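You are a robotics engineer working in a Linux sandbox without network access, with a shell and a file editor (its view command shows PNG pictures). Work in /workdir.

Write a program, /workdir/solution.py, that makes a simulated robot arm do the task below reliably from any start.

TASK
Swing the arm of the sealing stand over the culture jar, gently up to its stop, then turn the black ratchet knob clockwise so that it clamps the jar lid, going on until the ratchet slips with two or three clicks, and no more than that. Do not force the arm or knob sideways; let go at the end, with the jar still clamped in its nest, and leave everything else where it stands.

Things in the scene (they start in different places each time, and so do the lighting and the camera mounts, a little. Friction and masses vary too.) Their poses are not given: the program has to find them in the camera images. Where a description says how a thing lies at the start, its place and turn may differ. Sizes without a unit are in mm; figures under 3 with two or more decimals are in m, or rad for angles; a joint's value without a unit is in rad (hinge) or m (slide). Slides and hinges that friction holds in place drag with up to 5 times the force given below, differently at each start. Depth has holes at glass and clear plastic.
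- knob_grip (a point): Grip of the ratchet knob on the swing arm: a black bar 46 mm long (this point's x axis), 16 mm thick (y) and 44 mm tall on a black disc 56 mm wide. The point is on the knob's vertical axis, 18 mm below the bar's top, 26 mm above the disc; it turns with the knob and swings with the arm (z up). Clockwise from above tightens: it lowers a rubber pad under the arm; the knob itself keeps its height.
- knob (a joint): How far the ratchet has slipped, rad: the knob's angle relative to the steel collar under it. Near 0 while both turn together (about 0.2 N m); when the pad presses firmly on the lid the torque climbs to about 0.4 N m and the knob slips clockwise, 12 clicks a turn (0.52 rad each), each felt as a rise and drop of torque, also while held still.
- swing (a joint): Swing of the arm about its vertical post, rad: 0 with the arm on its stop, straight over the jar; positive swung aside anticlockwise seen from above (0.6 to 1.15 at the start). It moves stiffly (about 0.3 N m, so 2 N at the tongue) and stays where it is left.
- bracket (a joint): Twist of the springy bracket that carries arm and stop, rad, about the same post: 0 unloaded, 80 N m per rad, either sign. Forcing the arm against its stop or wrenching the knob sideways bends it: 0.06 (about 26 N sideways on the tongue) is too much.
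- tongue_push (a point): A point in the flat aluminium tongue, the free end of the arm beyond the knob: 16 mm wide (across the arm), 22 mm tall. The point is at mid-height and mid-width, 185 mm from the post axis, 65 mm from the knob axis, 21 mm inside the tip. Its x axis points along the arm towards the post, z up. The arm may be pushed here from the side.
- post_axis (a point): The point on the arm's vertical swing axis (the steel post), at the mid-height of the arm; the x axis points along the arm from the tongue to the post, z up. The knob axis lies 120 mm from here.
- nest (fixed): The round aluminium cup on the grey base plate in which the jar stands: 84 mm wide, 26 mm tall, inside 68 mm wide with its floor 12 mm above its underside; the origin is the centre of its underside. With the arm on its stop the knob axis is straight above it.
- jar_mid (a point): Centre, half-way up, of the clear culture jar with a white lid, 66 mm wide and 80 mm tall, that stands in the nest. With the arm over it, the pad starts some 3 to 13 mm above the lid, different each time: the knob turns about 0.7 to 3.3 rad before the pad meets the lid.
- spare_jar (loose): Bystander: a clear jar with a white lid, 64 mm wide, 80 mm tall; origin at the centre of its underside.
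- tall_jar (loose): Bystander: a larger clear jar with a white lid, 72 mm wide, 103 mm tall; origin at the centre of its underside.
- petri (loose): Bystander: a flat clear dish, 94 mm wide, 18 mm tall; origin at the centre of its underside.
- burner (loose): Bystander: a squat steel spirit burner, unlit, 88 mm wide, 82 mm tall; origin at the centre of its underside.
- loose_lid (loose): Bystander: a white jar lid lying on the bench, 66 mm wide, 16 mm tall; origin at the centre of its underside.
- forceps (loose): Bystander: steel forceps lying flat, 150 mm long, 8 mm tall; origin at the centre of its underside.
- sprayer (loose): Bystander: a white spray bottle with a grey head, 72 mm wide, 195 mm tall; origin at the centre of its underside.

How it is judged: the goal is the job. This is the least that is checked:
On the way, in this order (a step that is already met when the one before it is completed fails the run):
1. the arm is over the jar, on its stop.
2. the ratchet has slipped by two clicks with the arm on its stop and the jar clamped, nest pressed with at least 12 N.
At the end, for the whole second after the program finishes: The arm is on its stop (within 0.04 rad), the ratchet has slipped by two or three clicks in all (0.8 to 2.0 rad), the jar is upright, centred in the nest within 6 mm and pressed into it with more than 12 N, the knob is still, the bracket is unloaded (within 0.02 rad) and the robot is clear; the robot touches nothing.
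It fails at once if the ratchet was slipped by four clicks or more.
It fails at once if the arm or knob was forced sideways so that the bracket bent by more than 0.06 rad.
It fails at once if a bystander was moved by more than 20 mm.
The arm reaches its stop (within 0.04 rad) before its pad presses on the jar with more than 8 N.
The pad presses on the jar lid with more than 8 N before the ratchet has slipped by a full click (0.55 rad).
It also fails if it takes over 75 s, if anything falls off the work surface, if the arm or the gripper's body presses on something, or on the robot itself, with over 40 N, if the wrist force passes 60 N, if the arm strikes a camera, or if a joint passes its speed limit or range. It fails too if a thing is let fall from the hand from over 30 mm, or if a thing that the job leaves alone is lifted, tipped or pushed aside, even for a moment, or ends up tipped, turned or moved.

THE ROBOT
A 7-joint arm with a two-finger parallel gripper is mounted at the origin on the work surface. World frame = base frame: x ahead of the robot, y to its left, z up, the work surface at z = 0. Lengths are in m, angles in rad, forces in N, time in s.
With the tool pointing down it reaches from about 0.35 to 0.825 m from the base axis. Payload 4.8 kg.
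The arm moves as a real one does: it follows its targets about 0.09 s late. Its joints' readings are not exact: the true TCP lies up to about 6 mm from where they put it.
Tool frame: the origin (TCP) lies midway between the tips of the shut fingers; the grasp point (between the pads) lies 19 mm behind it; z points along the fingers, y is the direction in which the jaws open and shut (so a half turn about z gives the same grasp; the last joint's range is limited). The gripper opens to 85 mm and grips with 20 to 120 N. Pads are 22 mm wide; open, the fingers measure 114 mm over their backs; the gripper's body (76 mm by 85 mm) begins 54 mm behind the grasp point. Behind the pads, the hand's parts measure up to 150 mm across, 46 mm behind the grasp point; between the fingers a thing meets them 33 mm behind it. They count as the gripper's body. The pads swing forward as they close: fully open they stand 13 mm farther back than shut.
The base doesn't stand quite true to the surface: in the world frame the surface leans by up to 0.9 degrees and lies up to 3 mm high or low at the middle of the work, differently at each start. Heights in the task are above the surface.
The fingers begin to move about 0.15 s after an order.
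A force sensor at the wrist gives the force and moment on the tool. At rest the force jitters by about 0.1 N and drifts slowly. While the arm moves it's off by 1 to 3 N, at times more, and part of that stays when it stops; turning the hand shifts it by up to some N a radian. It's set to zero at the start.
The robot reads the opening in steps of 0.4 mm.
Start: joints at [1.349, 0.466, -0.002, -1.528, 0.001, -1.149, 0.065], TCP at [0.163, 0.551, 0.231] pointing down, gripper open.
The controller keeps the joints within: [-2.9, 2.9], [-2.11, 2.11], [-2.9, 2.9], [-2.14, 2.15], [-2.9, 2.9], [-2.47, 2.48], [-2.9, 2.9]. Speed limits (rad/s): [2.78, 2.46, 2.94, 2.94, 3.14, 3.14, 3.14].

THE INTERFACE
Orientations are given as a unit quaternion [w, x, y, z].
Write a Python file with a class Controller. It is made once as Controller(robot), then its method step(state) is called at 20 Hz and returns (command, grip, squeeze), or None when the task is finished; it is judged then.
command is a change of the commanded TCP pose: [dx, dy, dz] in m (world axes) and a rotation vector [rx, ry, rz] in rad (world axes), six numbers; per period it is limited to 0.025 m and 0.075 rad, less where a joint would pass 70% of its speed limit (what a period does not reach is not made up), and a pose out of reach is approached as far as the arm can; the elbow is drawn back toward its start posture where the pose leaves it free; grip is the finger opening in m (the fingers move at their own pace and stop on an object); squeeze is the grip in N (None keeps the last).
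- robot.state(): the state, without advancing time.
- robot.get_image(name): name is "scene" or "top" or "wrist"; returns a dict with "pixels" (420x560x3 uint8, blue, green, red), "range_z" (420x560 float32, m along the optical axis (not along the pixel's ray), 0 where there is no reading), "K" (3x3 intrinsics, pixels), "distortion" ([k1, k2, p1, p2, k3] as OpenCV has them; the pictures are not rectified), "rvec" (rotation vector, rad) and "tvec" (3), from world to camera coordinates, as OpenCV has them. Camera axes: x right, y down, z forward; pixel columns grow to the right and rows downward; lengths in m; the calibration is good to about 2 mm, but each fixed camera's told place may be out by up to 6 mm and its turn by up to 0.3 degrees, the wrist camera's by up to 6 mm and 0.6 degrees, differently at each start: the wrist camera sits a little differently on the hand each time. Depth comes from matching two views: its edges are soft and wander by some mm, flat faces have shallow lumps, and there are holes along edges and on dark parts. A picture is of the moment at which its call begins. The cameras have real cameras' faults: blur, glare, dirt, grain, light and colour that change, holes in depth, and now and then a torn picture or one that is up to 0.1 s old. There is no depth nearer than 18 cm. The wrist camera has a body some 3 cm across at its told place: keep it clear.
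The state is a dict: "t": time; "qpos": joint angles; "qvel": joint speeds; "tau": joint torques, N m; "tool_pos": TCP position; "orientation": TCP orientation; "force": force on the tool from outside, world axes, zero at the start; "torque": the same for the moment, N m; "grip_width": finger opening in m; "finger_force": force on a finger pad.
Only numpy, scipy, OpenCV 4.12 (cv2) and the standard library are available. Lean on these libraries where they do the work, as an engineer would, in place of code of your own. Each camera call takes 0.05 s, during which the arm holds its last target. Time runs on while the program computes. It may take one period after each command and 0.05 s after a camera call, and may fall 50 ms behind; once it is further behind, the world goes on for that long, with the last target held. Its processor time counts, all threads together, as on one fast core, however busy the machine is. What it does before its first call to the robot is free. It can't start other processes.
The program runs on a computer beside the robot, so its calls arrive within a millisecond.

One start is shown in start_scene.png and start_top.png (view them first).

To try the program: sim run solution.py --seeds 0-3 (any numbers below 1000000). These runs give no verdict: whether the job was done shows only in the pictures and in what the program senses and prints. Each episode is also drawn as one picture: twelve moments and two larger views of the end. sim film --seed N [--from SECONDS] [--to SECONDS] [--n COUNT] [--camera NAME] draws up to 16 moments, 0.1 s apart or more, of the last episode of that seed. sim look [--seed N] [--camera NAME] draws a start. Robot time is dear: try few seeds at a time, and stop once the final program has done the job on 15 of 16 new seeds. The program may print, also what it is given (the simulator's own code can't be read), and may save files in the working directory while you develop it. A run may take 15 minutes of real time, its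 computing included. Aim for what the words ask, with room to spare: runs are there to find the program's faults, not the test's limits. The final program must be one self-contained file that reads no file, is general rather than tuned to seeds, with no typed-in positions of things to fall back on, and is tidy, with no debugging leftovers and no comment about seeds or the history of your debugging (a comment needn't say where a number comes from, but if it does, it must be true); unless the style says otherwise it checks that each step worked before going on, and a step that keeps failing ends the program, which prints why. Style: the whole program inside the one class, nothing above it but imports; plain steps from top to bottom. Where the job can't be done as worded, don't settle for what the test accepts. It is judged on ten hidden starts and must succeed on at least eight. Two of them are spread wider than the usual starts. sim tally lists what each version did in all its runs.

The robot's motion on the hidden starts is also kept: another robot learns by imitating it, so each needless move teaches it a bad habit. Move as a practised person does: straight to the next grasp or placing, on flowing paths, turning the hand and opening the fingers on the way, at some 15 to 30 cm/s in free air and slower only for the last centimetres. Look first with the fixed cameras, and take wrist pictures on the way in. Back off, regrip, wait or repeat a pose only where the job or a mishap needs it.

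View /workdir/start_scene.png

View /workdir/start_top.png

```bash
cd /workdir; ls -la; sim --help; sim run --help; sim look --help; sim film --help; nproc; python3 -V
```

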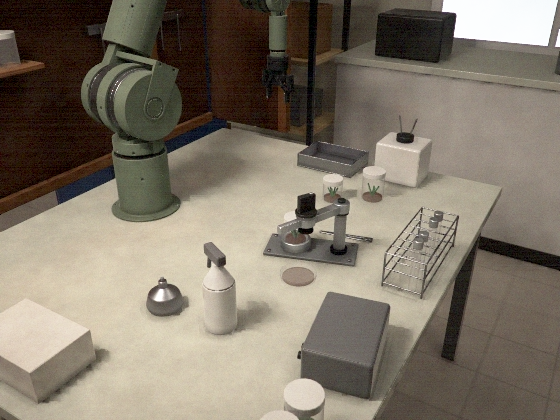

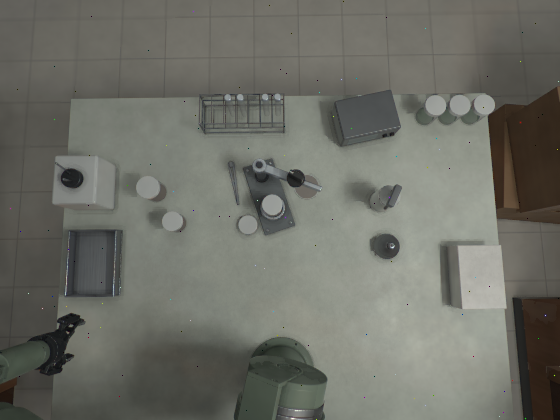

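```text
total 624
drwxr-xr-x  3 agent agent   4096 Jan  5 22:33 .
drwxr-xr-x 23 root  root    4096 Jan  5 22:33 ..
drwxr-xr-x  2 agent agent   4096 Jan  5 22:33 pics
-rw-r--r--  1 agent agent 415173 Jan  1  1970 start_scene.png
-rw-r--r--  1 agent agent 208457 Jan  1  1970 start_top.png
usage: sim [-h] {run,look,film,tally} ...

positional arguments:
  {run,look,film,tally}

options:
  -h, --help            show this help message and exit
usage: sim run [-h] [--seeds SEEDS] [--film] program

positional arguments:
  program

options:
  -h, --help     show this help message and exit
  --seeds SEEDS
  --film
usage: sim look [-h] [--seed SEED] [--camera CAMERA]

options:
  -h, --help       show this help message and exit
  --seed SEED
  --camera CAMERA
usage: sim film [-h] [--seed SEED] [--from START] [--to STOP] [--n N]
                [--camera CAMERA]

options:
  -h, --help       show this help message and exit
  --seed SEED
  --from START
  --to STOP
  --n N
  --camera CAMERA
4
Python 3.13.15
```

```bash
cd /workdir; mkdir -p data; cat > grab.py <<'E'
import numpy as np, pickle, time, os
class Controller:
    def __init__(s, robot): s.r=robot
    def step(s, st):
        d={'st':st}
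        for n in ['top','scene','wrist']:
            d[n]=[s.r.get_image(n) for _ in range(3 if n!='wrist' else 1)]
        f='data/g_%d.pkl'%time.time_ns()
        pickle.dump(d,open(f,'wb')); print(f, os.getcwd(), st)
        return None
E
sim run grab.py --seeds 0-7; ls data pics
```

```text
seed 0: ran (1.65 s)
  peaks (forces smoothed over 0.04 s; joint_speed as a share of its limit): {'wrist_N': 0.03, 'joint_speed': 0.0}
  printed:
    data/g_1799188425057320410.pkl /workdir {'t': 0.0, 'qpos': array([ 1.34939320e+00,  4.66226383e-01, -1.51375276e-03, -1.52818290e+00,
            8.60470651e-04, -1.14871513e+00,  6.46125341e-02]), 'qvel': array([-0.00224777, -0.00102573, -0.00194696, -0.00017493,  0.00126981,
            0.00338954,  0.00022964]), 'tau': array([ 3.83441634e-04, -7.45541125e+01, -4.66688314e+00,  2.70940163e+01,
           -1.20152406e+00, -3.67816203e-02,  4.69308782e-03]), 'tool_pos': array([0.16300469, 0.55090578, 0.23059256]), 'orientation': array([ 4.57244332e-04,  8.01165057e-01,  5.98442948e-01, -6.16254216e-04]), 'force': array([0., 0., 0.]), 'torque': array([-0.00213898, -0.00138357, -0.00321736]), 'finger_force': 0.0, 'grip_width': 0.085562}
seed 1: ran (1.65 s)
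  peaks (forces smoothed over 0.04 s; joint_speed as a share of its limit): {'wrist_N': 0.05, 'joint_speed': 0.0}
  printed:
    data/g_1799188425589817831.pkl /workdir {'t': 0.0, 'qpos': array([ 1.34941578e+00,  4.66223139e-01, -1.52141755e-03, -1.52819516e+00,
            8.64797830e-04, -1.14869600e+00,  6.45965608e-02]), 'qvel': array([-0.00207185, -0.00012308,  0.00259039,  0.00160169,  0.00098997,
            0.00264558,  0.00127445]), 'tau': array([-9.91374259e-01, -9.65507880e+01, -4.86993200e+00,  2.72809161e+01,
           -1.23389901e+00,  3.75406621e-03,  4.65585349e-03]), 'tool_pos': array([0.16299501, 0.55090858, 0.23059019]), 'orientation': array([ 4.53771337e-04,  8.01156109e-01,  5.98454934e-01, -6.12568666e-04]), 'force': array([0., 0., 0.]), 'torque': array([ 0.00317492, -0.00726408,  0.00214915]), 'finger_force': 0.0, 'grip_width': 0.085562}
seed 2: ran (1.65 s)
  peaks (forces smoothed over 0.04 s; joint_speed as a share of its limit): {'wrist_N': 0.04, 'joint_speed': 0.0}
  printed:
    data/g_1799188426128244856.pkl /workdir {'t': 0.0, 'qpos': array([ 1.34940849e+00,  4.66234450e-01, -1.52047890e-03, -1.52818260e+00,
            8.53816132e-04, -1.14868713e+00,  6.46021279e-02]), 'qvel': array([ 0.00142337,  0.00080609,  0.00139569, -0.00162153,  0.0011407 ,
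            0.00080036,  0.00023471]), 'tau': array([ 2.37519530e-01, -9.80090216e+01, -4.62073398e+00,  3.77464481e+01,
           -1.19152130e+00, -4.52192358e-02, -8.77589556e-04]), 'tool_pos': array([0.16300407, 0.55091548, 0.23058886]), 'orientation': array([ 4.54140455e-04,  8.01158358e-01,  5.98451930e-01, -6.05599109e-04]), 'force': array([0., 0., 0.]), 'torque': array([ 0.00079959,  0.00417153, -0.00227197]), 'finger_force': 0.0, 'grip_width': 0.085562}
seed 3: ran (1.65 s)
  peaks (forces smoothed over 0.04 s; joint_speed as a share of its limit): {'wrist_N': 0.02, 'joint_speed': 0.0}
  printed:
    data/g_1799188424752756173.pkl /workdir {'t': 0.0, 'qpos': array([ 1.34938722e+00,  4.66231969e-01, -1.53546634e-03, -1.52818478e+00,
            8.71116704e-04, -1.14869823e+00,  6.46045187e-02]), 'qvel': array([ 2.72581534e-04,  1.40255034e-03, -3.28886417e-04, -2.05093638e-03,
            1.50098189e-05,  3.99080498e-04, -1.72508308e-06]), 'tau': array([ 1.15323073e+00, -7.44975643e+01, -4.17086226e+00,  3.78103419e+01,
           -1.15283391e+00, -3.13805428e-02,  5.71050113e-03]), 'tool_pos': array([0.16301679, 0.55090425, 0.23058948]), 'orientation': array([ 4.54191074e-04,  8.01171564e-01,  5.98434243e-01, -6.12645380e-04]), 'force': array([0., 0., 0.]), 'torque': array([-0.00211305, -0.00293752, -0.00449198]), 'finger_force': 0.0, 'grip_width': 0.085562}
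seed 4: ran (1.65 s)
  peaks (forces smoothed over 0.04 s; joint_speed as a share of its limit): {'wrist_N': 0.03, 'joint_speed': 0.0}
  printed:
    data/g_1799188431196004311.pkl /workdir {'t': 0.0, 'qpos': array([ 1.34941362e+00,  4.66222870e-01, -1.52069541e-03, -1.52818299e+00,
            8.65886180e-04, -1.14870096e+00,  6.45873579e-02]), 'qvel': array([-0.00068453, -0.00119792, -0.00104843,  0.00035695,  0.00104147,
           -0.00075863, -0.00013837]), 'tau': array([-7.21374765e-01, -9.64651477e+01, -4.74461500e+00,  3.80777248e+01,
           -1.22773229e+00,  1.22632130e-02, -2.08988056e-03]), 'tool_pos': array([0.16299649, 0.55091302, 0.23059468]), 'orientation': array([ 4.50838565e-04,  8.01153940e-01,  5.98457843e-01, -6.10154573e-04]), 'force': array([0., 0., 0.]), 'torque': array([ 0.00834348, -0.00599264,  0.00895994]), 'finger_force': 0.0, 'grip_width': 0.085562}
seed 5: ran (1.65 s)
  peaks (forces smoothed over 0.04 s; joint_speed as a share of its limit): {'wrist_N': 0.02, 'joint_speed': 0.0}
  printed:
    data/g_1799188431135222178.pkl /workdir {'t': 0.0, 'qpos': array([ 1.34940429e+00,  4.66229063e-01, -1.52277424e-03, -1.52819484e+00,
            8.65956509e-04, -1.14870775e+00,  6.45848499e-02]), 'qvel': array([-0.00118222, -0.00193337,  0.00077   ,  0.00025001,  0.00110509,
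           -0.0038429 , -0.00168551]), 'tau': array([ 3.16227810e-02, -7.48984535e+01, -4.73778804e+00,  3.76995674e+01,
           -1.20423437e+00, -5.55807502e-02,  6.79667888e-03]), 'tool_pos': array([0.1630006 , 0.55090172, 0.23058694]), 'orientation': array([ 4.59227116e-04,  8.01156542e-01,  5.98454343e-01, -6.19316976e-04]), 'force': array([0., 0., 0.]), 'torque': array([-0.00070512,  0.00188738,  0.0030255 ]), 'finger_force': 0.0, 'grip_width': 0.085562}
seed 6: ran (1.65 s)
  peaks (forces smoothed over 0.04 s; joint_speed as a share of its limit): {'wrist_N': 0.02, 'joint_speed': 0.0}
  printed:
    data/g_1799188432438356750.pkl /workdir {'t': 0.0, 'qpos': array([ 1.34940461e+00,  4.66216706e-01, -1.52092260e-03, -1.52819098e+00,
            8.53222434e-04, -1.14869064e+00,  6.45984475e-02]), 'qvel': array([ 0.00012857, -0.00116055, -0.00063602,  0.00060847,  0.00048938,
            0.00022816,  0.00043182]), 'tau': array([-8.29990306e-01, -9.69353542e+01, -4.87392112e+00,  3.79752176e+01,
           -1.23748477e+00, -7.51037708e-03,  1.10174441e-03]), 'tool_pos': array([0.16300582, 0.55091113, 0.23059604]), 'orientation': array([ 4.52511221e-04,  8.01158464e-01,  5.98451792e-01, -6.03143569e-04]), 'force': array([0., 0., 0.]), 'torque': array([0.00367066, 0.00133579, 0.00170248]), 'finger_force': 0.0, 'grip_width': 0.085562}
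seed 7: ran (1.65 s)
  peaks (forces smoothed over 0.04 s; joint_speed as a share of its limit): {'wrist_N': 0.03, 'joint_speed': 0.0}
  printed:
    data/g_1799188432320560325.pkl /workdir {'t': 0.0, 'qpos': array([ 1.34938691e+00,  4.66236712e-01, -1.52813419e-03, -1.52819760e+00,
            8.63540601e-04, -1.14870498e+00,  6.45980903e-02]), 'qvel': array([ 8.98852641e-05,  2.28079132e-04,  1.90212891e-03, -1.54466547e-03,
            1.03200598e-03,  1.33865592e-03, -1.15523189e-03]), 'tau': array([ 5.96439029e-01, -9.82789339e+01, -4.52607545e+00,  2.70151947e+01,
           -1.18096459e+00, -6.00323345e-02,  5.11149247e-03]), 'tool_pos': array([0.16301348, 0.55089611, 0.23058204]), 'orientation': array([ 4.63459457e-04,  8.01166838e-01,  5.98440554e-01, -6.20720080e-04]), 'force': array([0., 0., 0.]), 'torque': array([-0.00448068,  0.00300065,  0.00812894]), 'finger_force': 0.0, 'grip_width': 0.085562}
8 run
data:
g_1799188424752756173.pkl
g_1799188425057320410.pkl
g_1799188425589817831.pkl
g_1799188426128244856.pkl
g_1799188431135222178.pkl
g_1799188431196004311.pkl
g_1799188432320560325.pkl
g_1799188432438356750.pkl

pics:
```

```bash
cd /workdir/data; i=0; for f in 425057320410 425589817831 426128244856 424752756173 431196004311 431135222178 432438356750 432320560325; do mv g_1799188$f.pkl s$i.pkl; i=$((i+1)); done; cd ..
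cat > util.py <<'E'
import numpy as np, cv2, pickle
def cloud(im):
    h,w=im['range_z'].shape
    u,v=np.meshgrid(np.arange(w),np.arange(h))
    n=cv2.undistortPoints(np.stack([u,v],-1).reshape(-1,1,2).astype(np.float32),np.array(im['K']),np.array(im['distortion'])).reshape(h,w,2)
    z=im['range_z']
    P=np.dstack([n*z[...,None],z])
    R=cv2.Rodrigues(np.array(im['rvec'],float))[0]
    W=(P-np.array(im['tvec']).ravel())@R
    W[z==0]=np.nan
    return W
def proj(im,P):
    return cv2.projectPoints(np.array(P,float).reshape(-1,3),np.array(im['rvec'],float),np.array(im['tvec'],float),np.array(im['K']),np.array(im['distortion']))[0].reshape(-1,2)
def hcol(z,lo=-0.01,hi=0.21):
    c=cv2.applyColorMap((np.clip((np.nan_to_num(z)-lo)/(hi-lo),0,1)*255).astype(np.uint8),cv2.COLORMAP_TURBO); c[np.isnan(z)]=0; return c
E
cat > v.py <<'E'
from util import *
for g in (0,1):
  rows=[]
  for s in range(4*g,4*g+4):
    d=pickle.load(open(f'data/s{s}.pkl','rb'))
    row=[]
    for n in ['top','scene','wrist']:
        im=d[n][0]; R=cv2.Rodrigues(np.array(im['rvec']))[0]
        if s<2: print(n,im['K'],im['distortion'],-R.T@im['tvec'],R)
        if n=='wrist': continue
        W=cloud(im); c=proj(im,[0.55,0,0.08])[0].astype(int)
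        r=80 if n=='top' else 100
        sl=(slice(c[1]-r,c[1]+r),slice(c[0]-r,c[0]+r))
        row+=[cv2.resize(im['pixels'][sl],(400,400),interpolation=cv2.INTER_CUBIC),cv2.resize(hcol(W[...,2])[sl],(400,400),interpolation=cv2.INTER_NEAREST)]
    rows.append(np.hstack(row))
  cv2.imwrite(f'pics/o{g}.png',np.vstack(rows))
cv2.imwrite('pics/w.png',d['wrist'][0]['pixels'])
E
python3 v.py
```

View /workdir/pics/o0.png

View /workdir/pics/o1.png

View /workdir/pics/w.png

```text
top [[375.685625   0.       279.924375]
 [  0.       375.685625 211.04    ]
 [  0.         0.         1.      ]] [0. 0. 0. 0. 0.] [ 0.3616142  -0.01103531  1.26902447] [[-0.00733116 -0.9999527  -0.00639127]
 [-0.99162941  0.00809377 -0.12886274]
 [ 0.12890838  0.00539305 -0.99164184]]
scene [[539.58333333   0.         279.5       ]
 [  0.         539.58333333 209.5       ]
 [  0.           0.           1.        ]] [0. 0. 0. 0. 0.] [ 1.12990995 -1.10913708  0.82317684] [[ 0.86953201  0.49385436  0.00468541]
 [ 0.23680378 -0.4085788  -0.88146885]
 [-0.43340288  0.7675749  -0.47221892]]
wrist [[234.94916667   0.         279.5       ]
 [  0.         234.94916667 209.5       ]
 [  0.           0.           1.        ]] [0. 0. 0. 0. 0.] [0.16507569 0.61835739 0.37192727] [[ 9.59135390e-01 -2.82947163e-01 -4.53792451e-04]
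 [-2.73021228e-01 -9.25907116e-01  2.61065934e-01]
 [-7.42880352e-02 -2.50273682e-01 -9.65320865e-01]]
top [[375.685625   0.       279.924375]
 [  0.       375.685625 211.04    ]
 [  0.         0.         1.      ]] [0. 0. 0. 0. 0.] [0.35978787 0.01119209 1.28920895] [[-2.00438132e-02 -9.99796173e-01 -2.42019544e-03]
 [-9.91844310e-01  2.01890296e-02 -1.25846211e-01]
 [ 1.25869421e-01 -1.21980862e-04 -9.92046810e-01]]
scene [[539.58333333   0.         279.5       ]
 [  0.         539.58333333 209.5       ]
 [  0.           0.           1.        ]] [0. 0. 0. 0. 0.] [ 1.14226531 -1.12299226  0.78447861] [[ 0.87171461  0.4900025  -0.00334484]
 [ 0.2174295  -0.39290635 -0.89350379]
 [-0.4391333   0.77815304 -0.4490432 ]]
wrist [[234.94916667   0.         279.5       ]
 [  0.         234.94916667 209.5       ]
 [  0.           0.           1.        ]] [0. 0. 0. 0. 0.] [0.16505758 0.61836084 0.37192923] [[ 9.59140145e-01 -2.82931039e-01 -4.57267853e-04]
 [-2.73005064e-01 -9.25912877e-01  2.61062403e-01]
 [-7.42860472e-02 -2.50270595e-01 -9.65321818e-01]]
```

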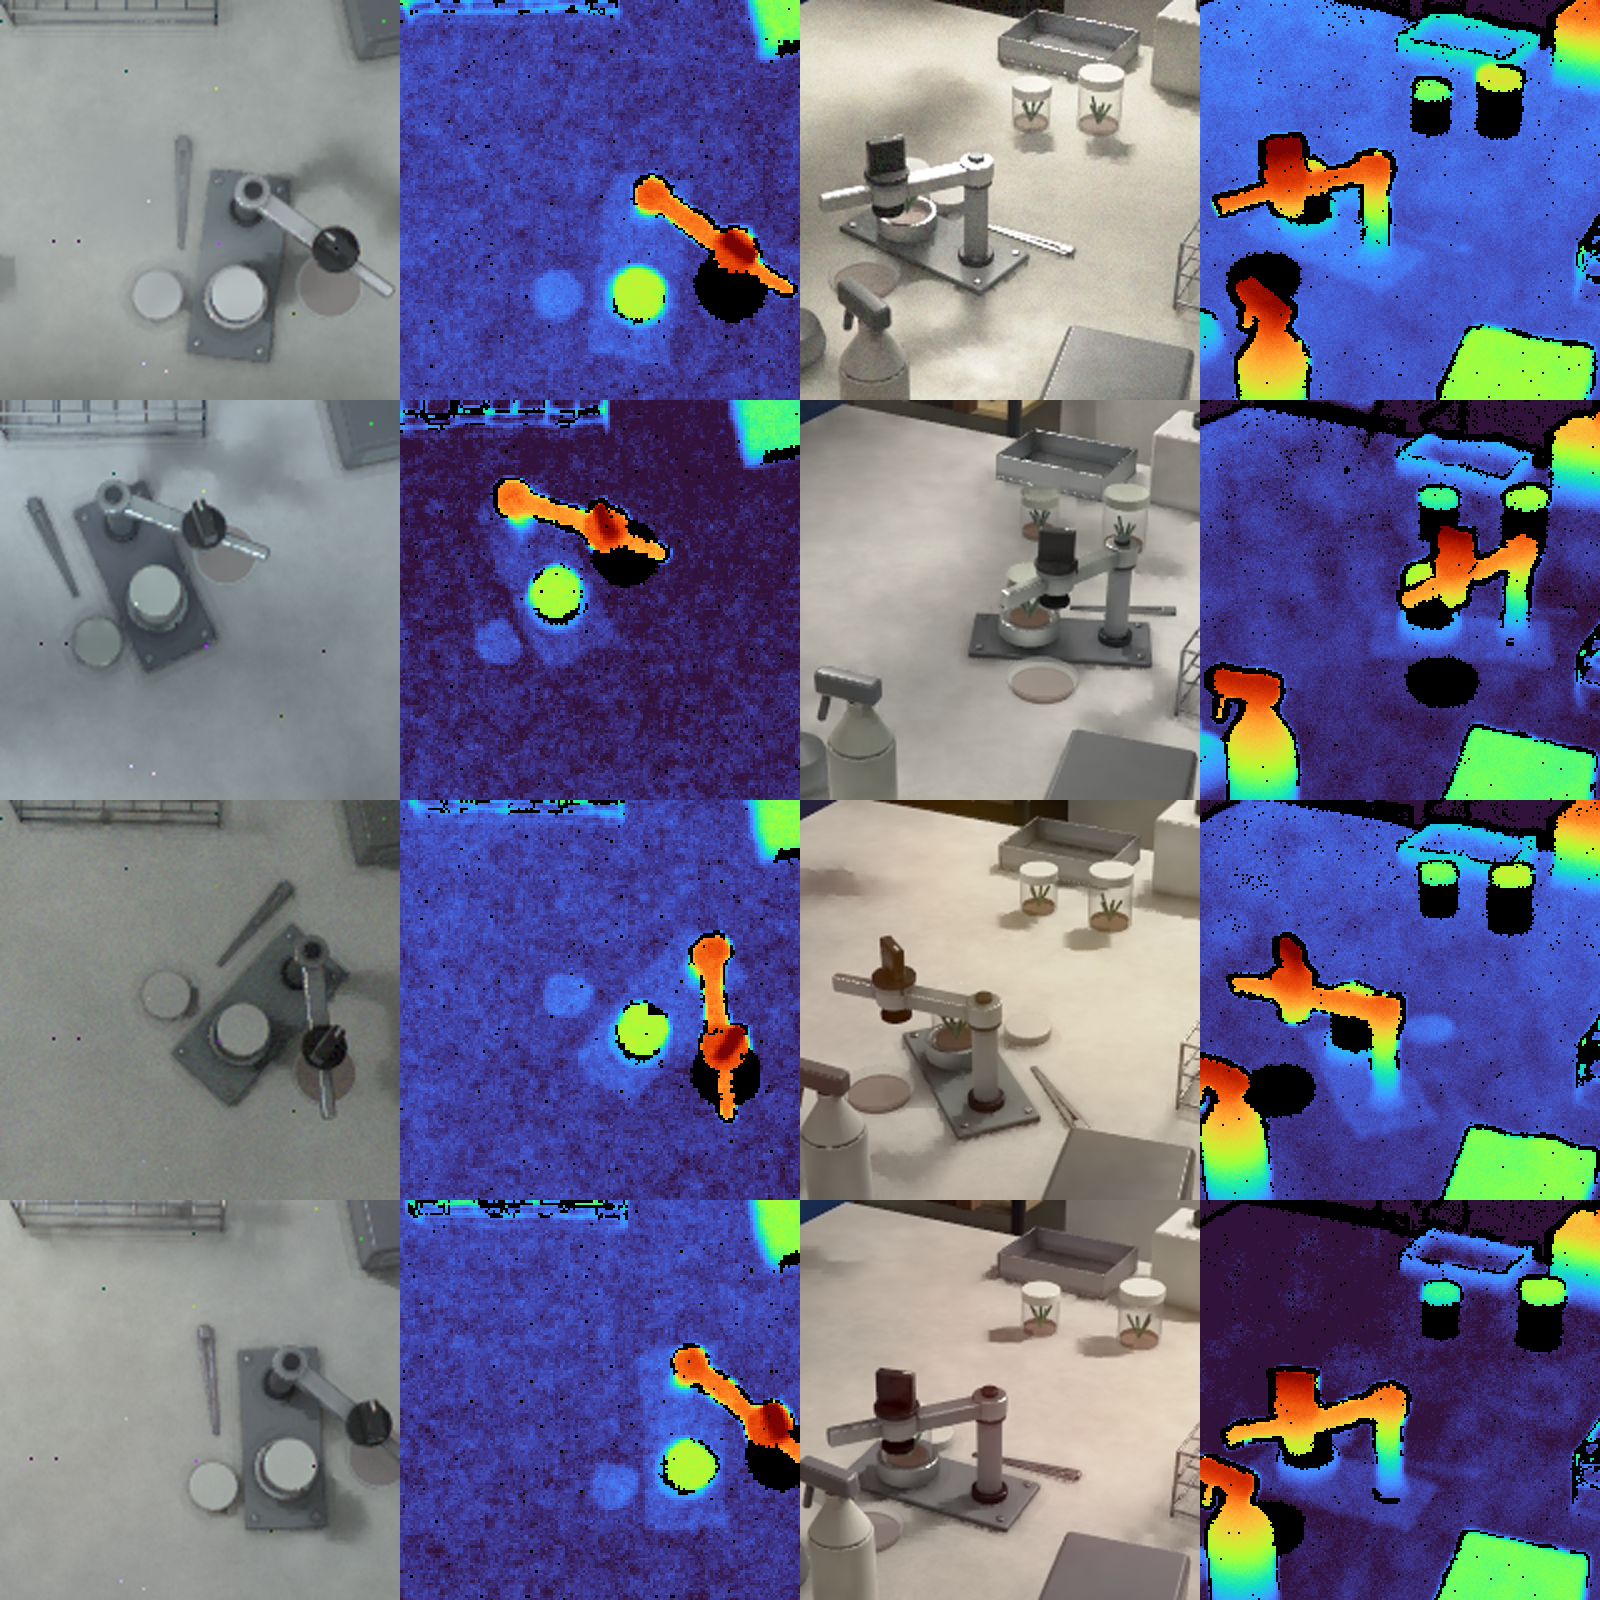

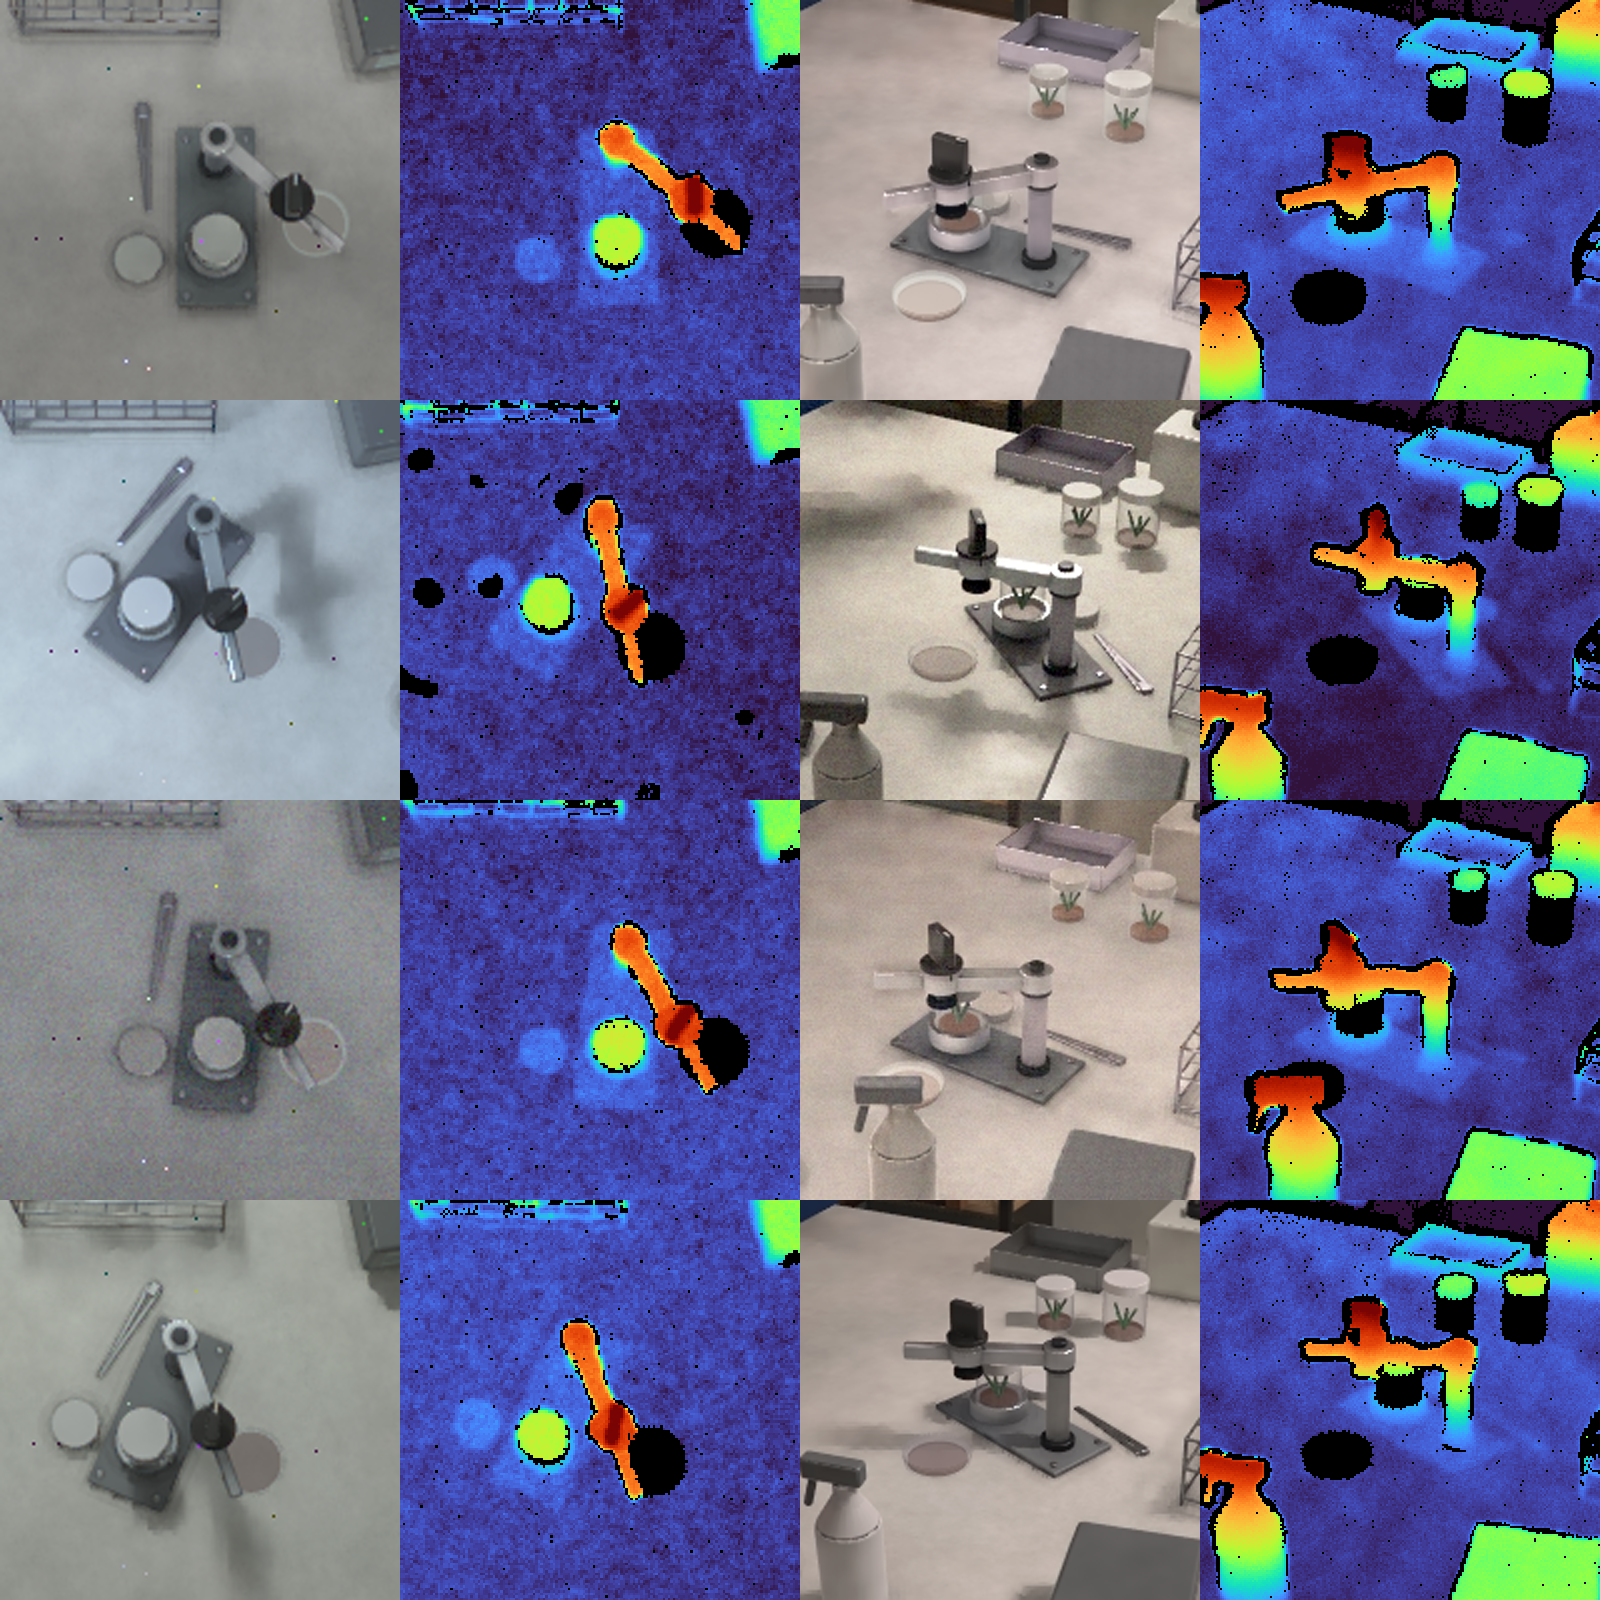

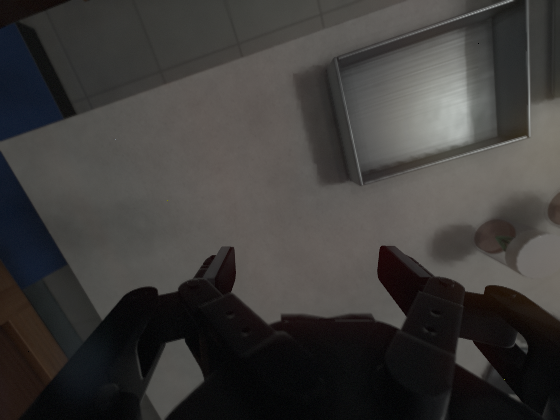

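```bash
cd /workdir; cat > v2.py <<'E'
from util import *
from scipy.spatial.transform import Rotation as Ro
from scipy import ndimage as ni
rows=[]
np.set_printoptions(precision=4,suppress=True,linewidth=200)
for s in range(8):
    d=pickle.load(open(f'data/s{s}.pkl','rb'))
    im=d['wrist'][0]; rows.append(cv2.resize(im['pixels'][200:340,140:460],None,fx=2.5,fy=2.5,interpolation=cv2.INTER_CUBIC))
    R=cv2.Rodrigues(np.array(im['rvec']))[0]; T=Ro.from_quat(d['st']['orientation'],scalar_first=True).as_matrix()
    if s==0: print(T,T.T@(-R.T@im['tvec']-d['st']['tool_pos']),T.T@R.T)
    Ws=[cloud(i) for i in d['top']]
    W=Ws[0]; print('frame noise',np.nanstd((Ws[0]-Ws[1])[230:300,150:350,2]),np.nanstd(Ws[0][250:300,150:350,2]))
    P=W[np.isfinite(W[...,2])]; Q=P[(abs(P[:,2])<0.025)&(P[:,0]>0.2)]
    for k in range(3):
        c=np.linalg.lstsq(np.c_[Q[:,:2],np.ones(len(Q))],Q[:,2],rcond=None)[0]; Q=Q[abs(Q[:,2]-Q[:,:2]@c[:2]-c[2])<0.008]
    H=W[...,2]-W[...,:2]@c[:2]-c[2]
    l,n=ni.label((H>0.125)&(H<0.24))
    for k in range(1,n+1):
        m=l==k; p=W[m]
        if m.sum()>200 and abs(p[:,1].mean())<0.22 and p[:,0].mean()>0.3:
            print(s,c,m.sum(),p.mean(0),np.histogram(H[m],np.arange(.125,.23,.005))[0])
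cv2.imwrite('pics/w.png',np.vstack([np.hstack(rows[i:i+2]) for i in range(0,8,2)]))
E
python3 v2.py; python3 -c "import scipy,matplotlib;print(scipy.__version__)"
```

View /workdir/pics/w.png

```text
[[ 0.2837  0.9589 -0.0004]
 [ 0.9589 -0.2837 -0.0015]
 [-0.0015 -0.     -1.    ]] [ 0.0651 -0.0172 -0.1414] [[ 0.0008 -0.9657 -0.2596]
 [ 1.      0.0009 -0.0002]
 [ 0.0004 -0.2596  0.9657]]
frame noise 0.0047330092510251 0.0043830574356843325
0 [-0.0013  0.0101  0.0041] 671 [ 0.4976 -0.1261  0.1673] [ 11  20  24  22  34 133 125  61  45  41  27  11  17  11  10  13  16  24  21   5]
frame noise 0.004963562175606295 0.0040904407852107
1 [-0.0138  0.0052  0.0019] 669 [0.6423 0.031  0.1592] [  8   5  19  29  33 110 128  81  51  52  35  11   9  11  12  11  16  27  15   6]
frame noise 0.00488313813848271 0.005972015631969387
2 [0.0053 0.0114 0.0003] 689 [ 0.5175 -0.1392  0.1674] [  9   8  12  15  54 108 134  63  82  63  27  13   9   7  12  12  18  25  17   1]
frame noise 0.004840235048371722 0.0036487063286023023
3 [ 0.0137  0.0016 -0.0047] 694 [ 0.5329 -0.1731  0.1685] [  9   9  17  29  54 125 126  53  55  62  16  17  11   9  14  13  19  31  23   2]
frame noise 0.004977632946715452 0.0036441516625298803
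4 [-0.0115 -0.0022  0.0074] 648 [ 0.5599 -0.0826  0.1675] [  4  10  18  20  41 126 119  54  57  58  18  11  12  10   8   6  23  31  22   0]
frame noise 0.004702822891386147 0.004198481867191219
5 [-0.0007  0.0139  0.0011] 636 [ 0.5606 -0.0192  0.1663] [ 10   8  17  15  39 109 127  61  76  38  17  14   9   9  13  15  12  30  17   0]
frame noise 0.004831904297574846 0.003545418454176058
6 [-0.0108 -0.0011  0.0105] 678 [ 0.5399 -0.0744  0.17  ] [  8  18  13  19  39 110 142  70  58  72  18  11   7  13  11  10  16  29  13   1]
frame noise 0.004702908317948297 0.004025116411426227
7 [0.01   0.0118 0.0002] 671 [ 0.5326 -0.0016  0.1705] [ 15   8  19  24  30 122 138  58  61  67  14  20  11   4   8  13  17  24  17   1]
Traceback (most recent call last):
  File "<string>", line 1, in <module>
    import scipy,matplotlib;print(scipy.__version__)
    ^^^^^^^^^^^^^^^^^^^^^^^
ModuleNotFoundError: No module named 'matplotlib'
```

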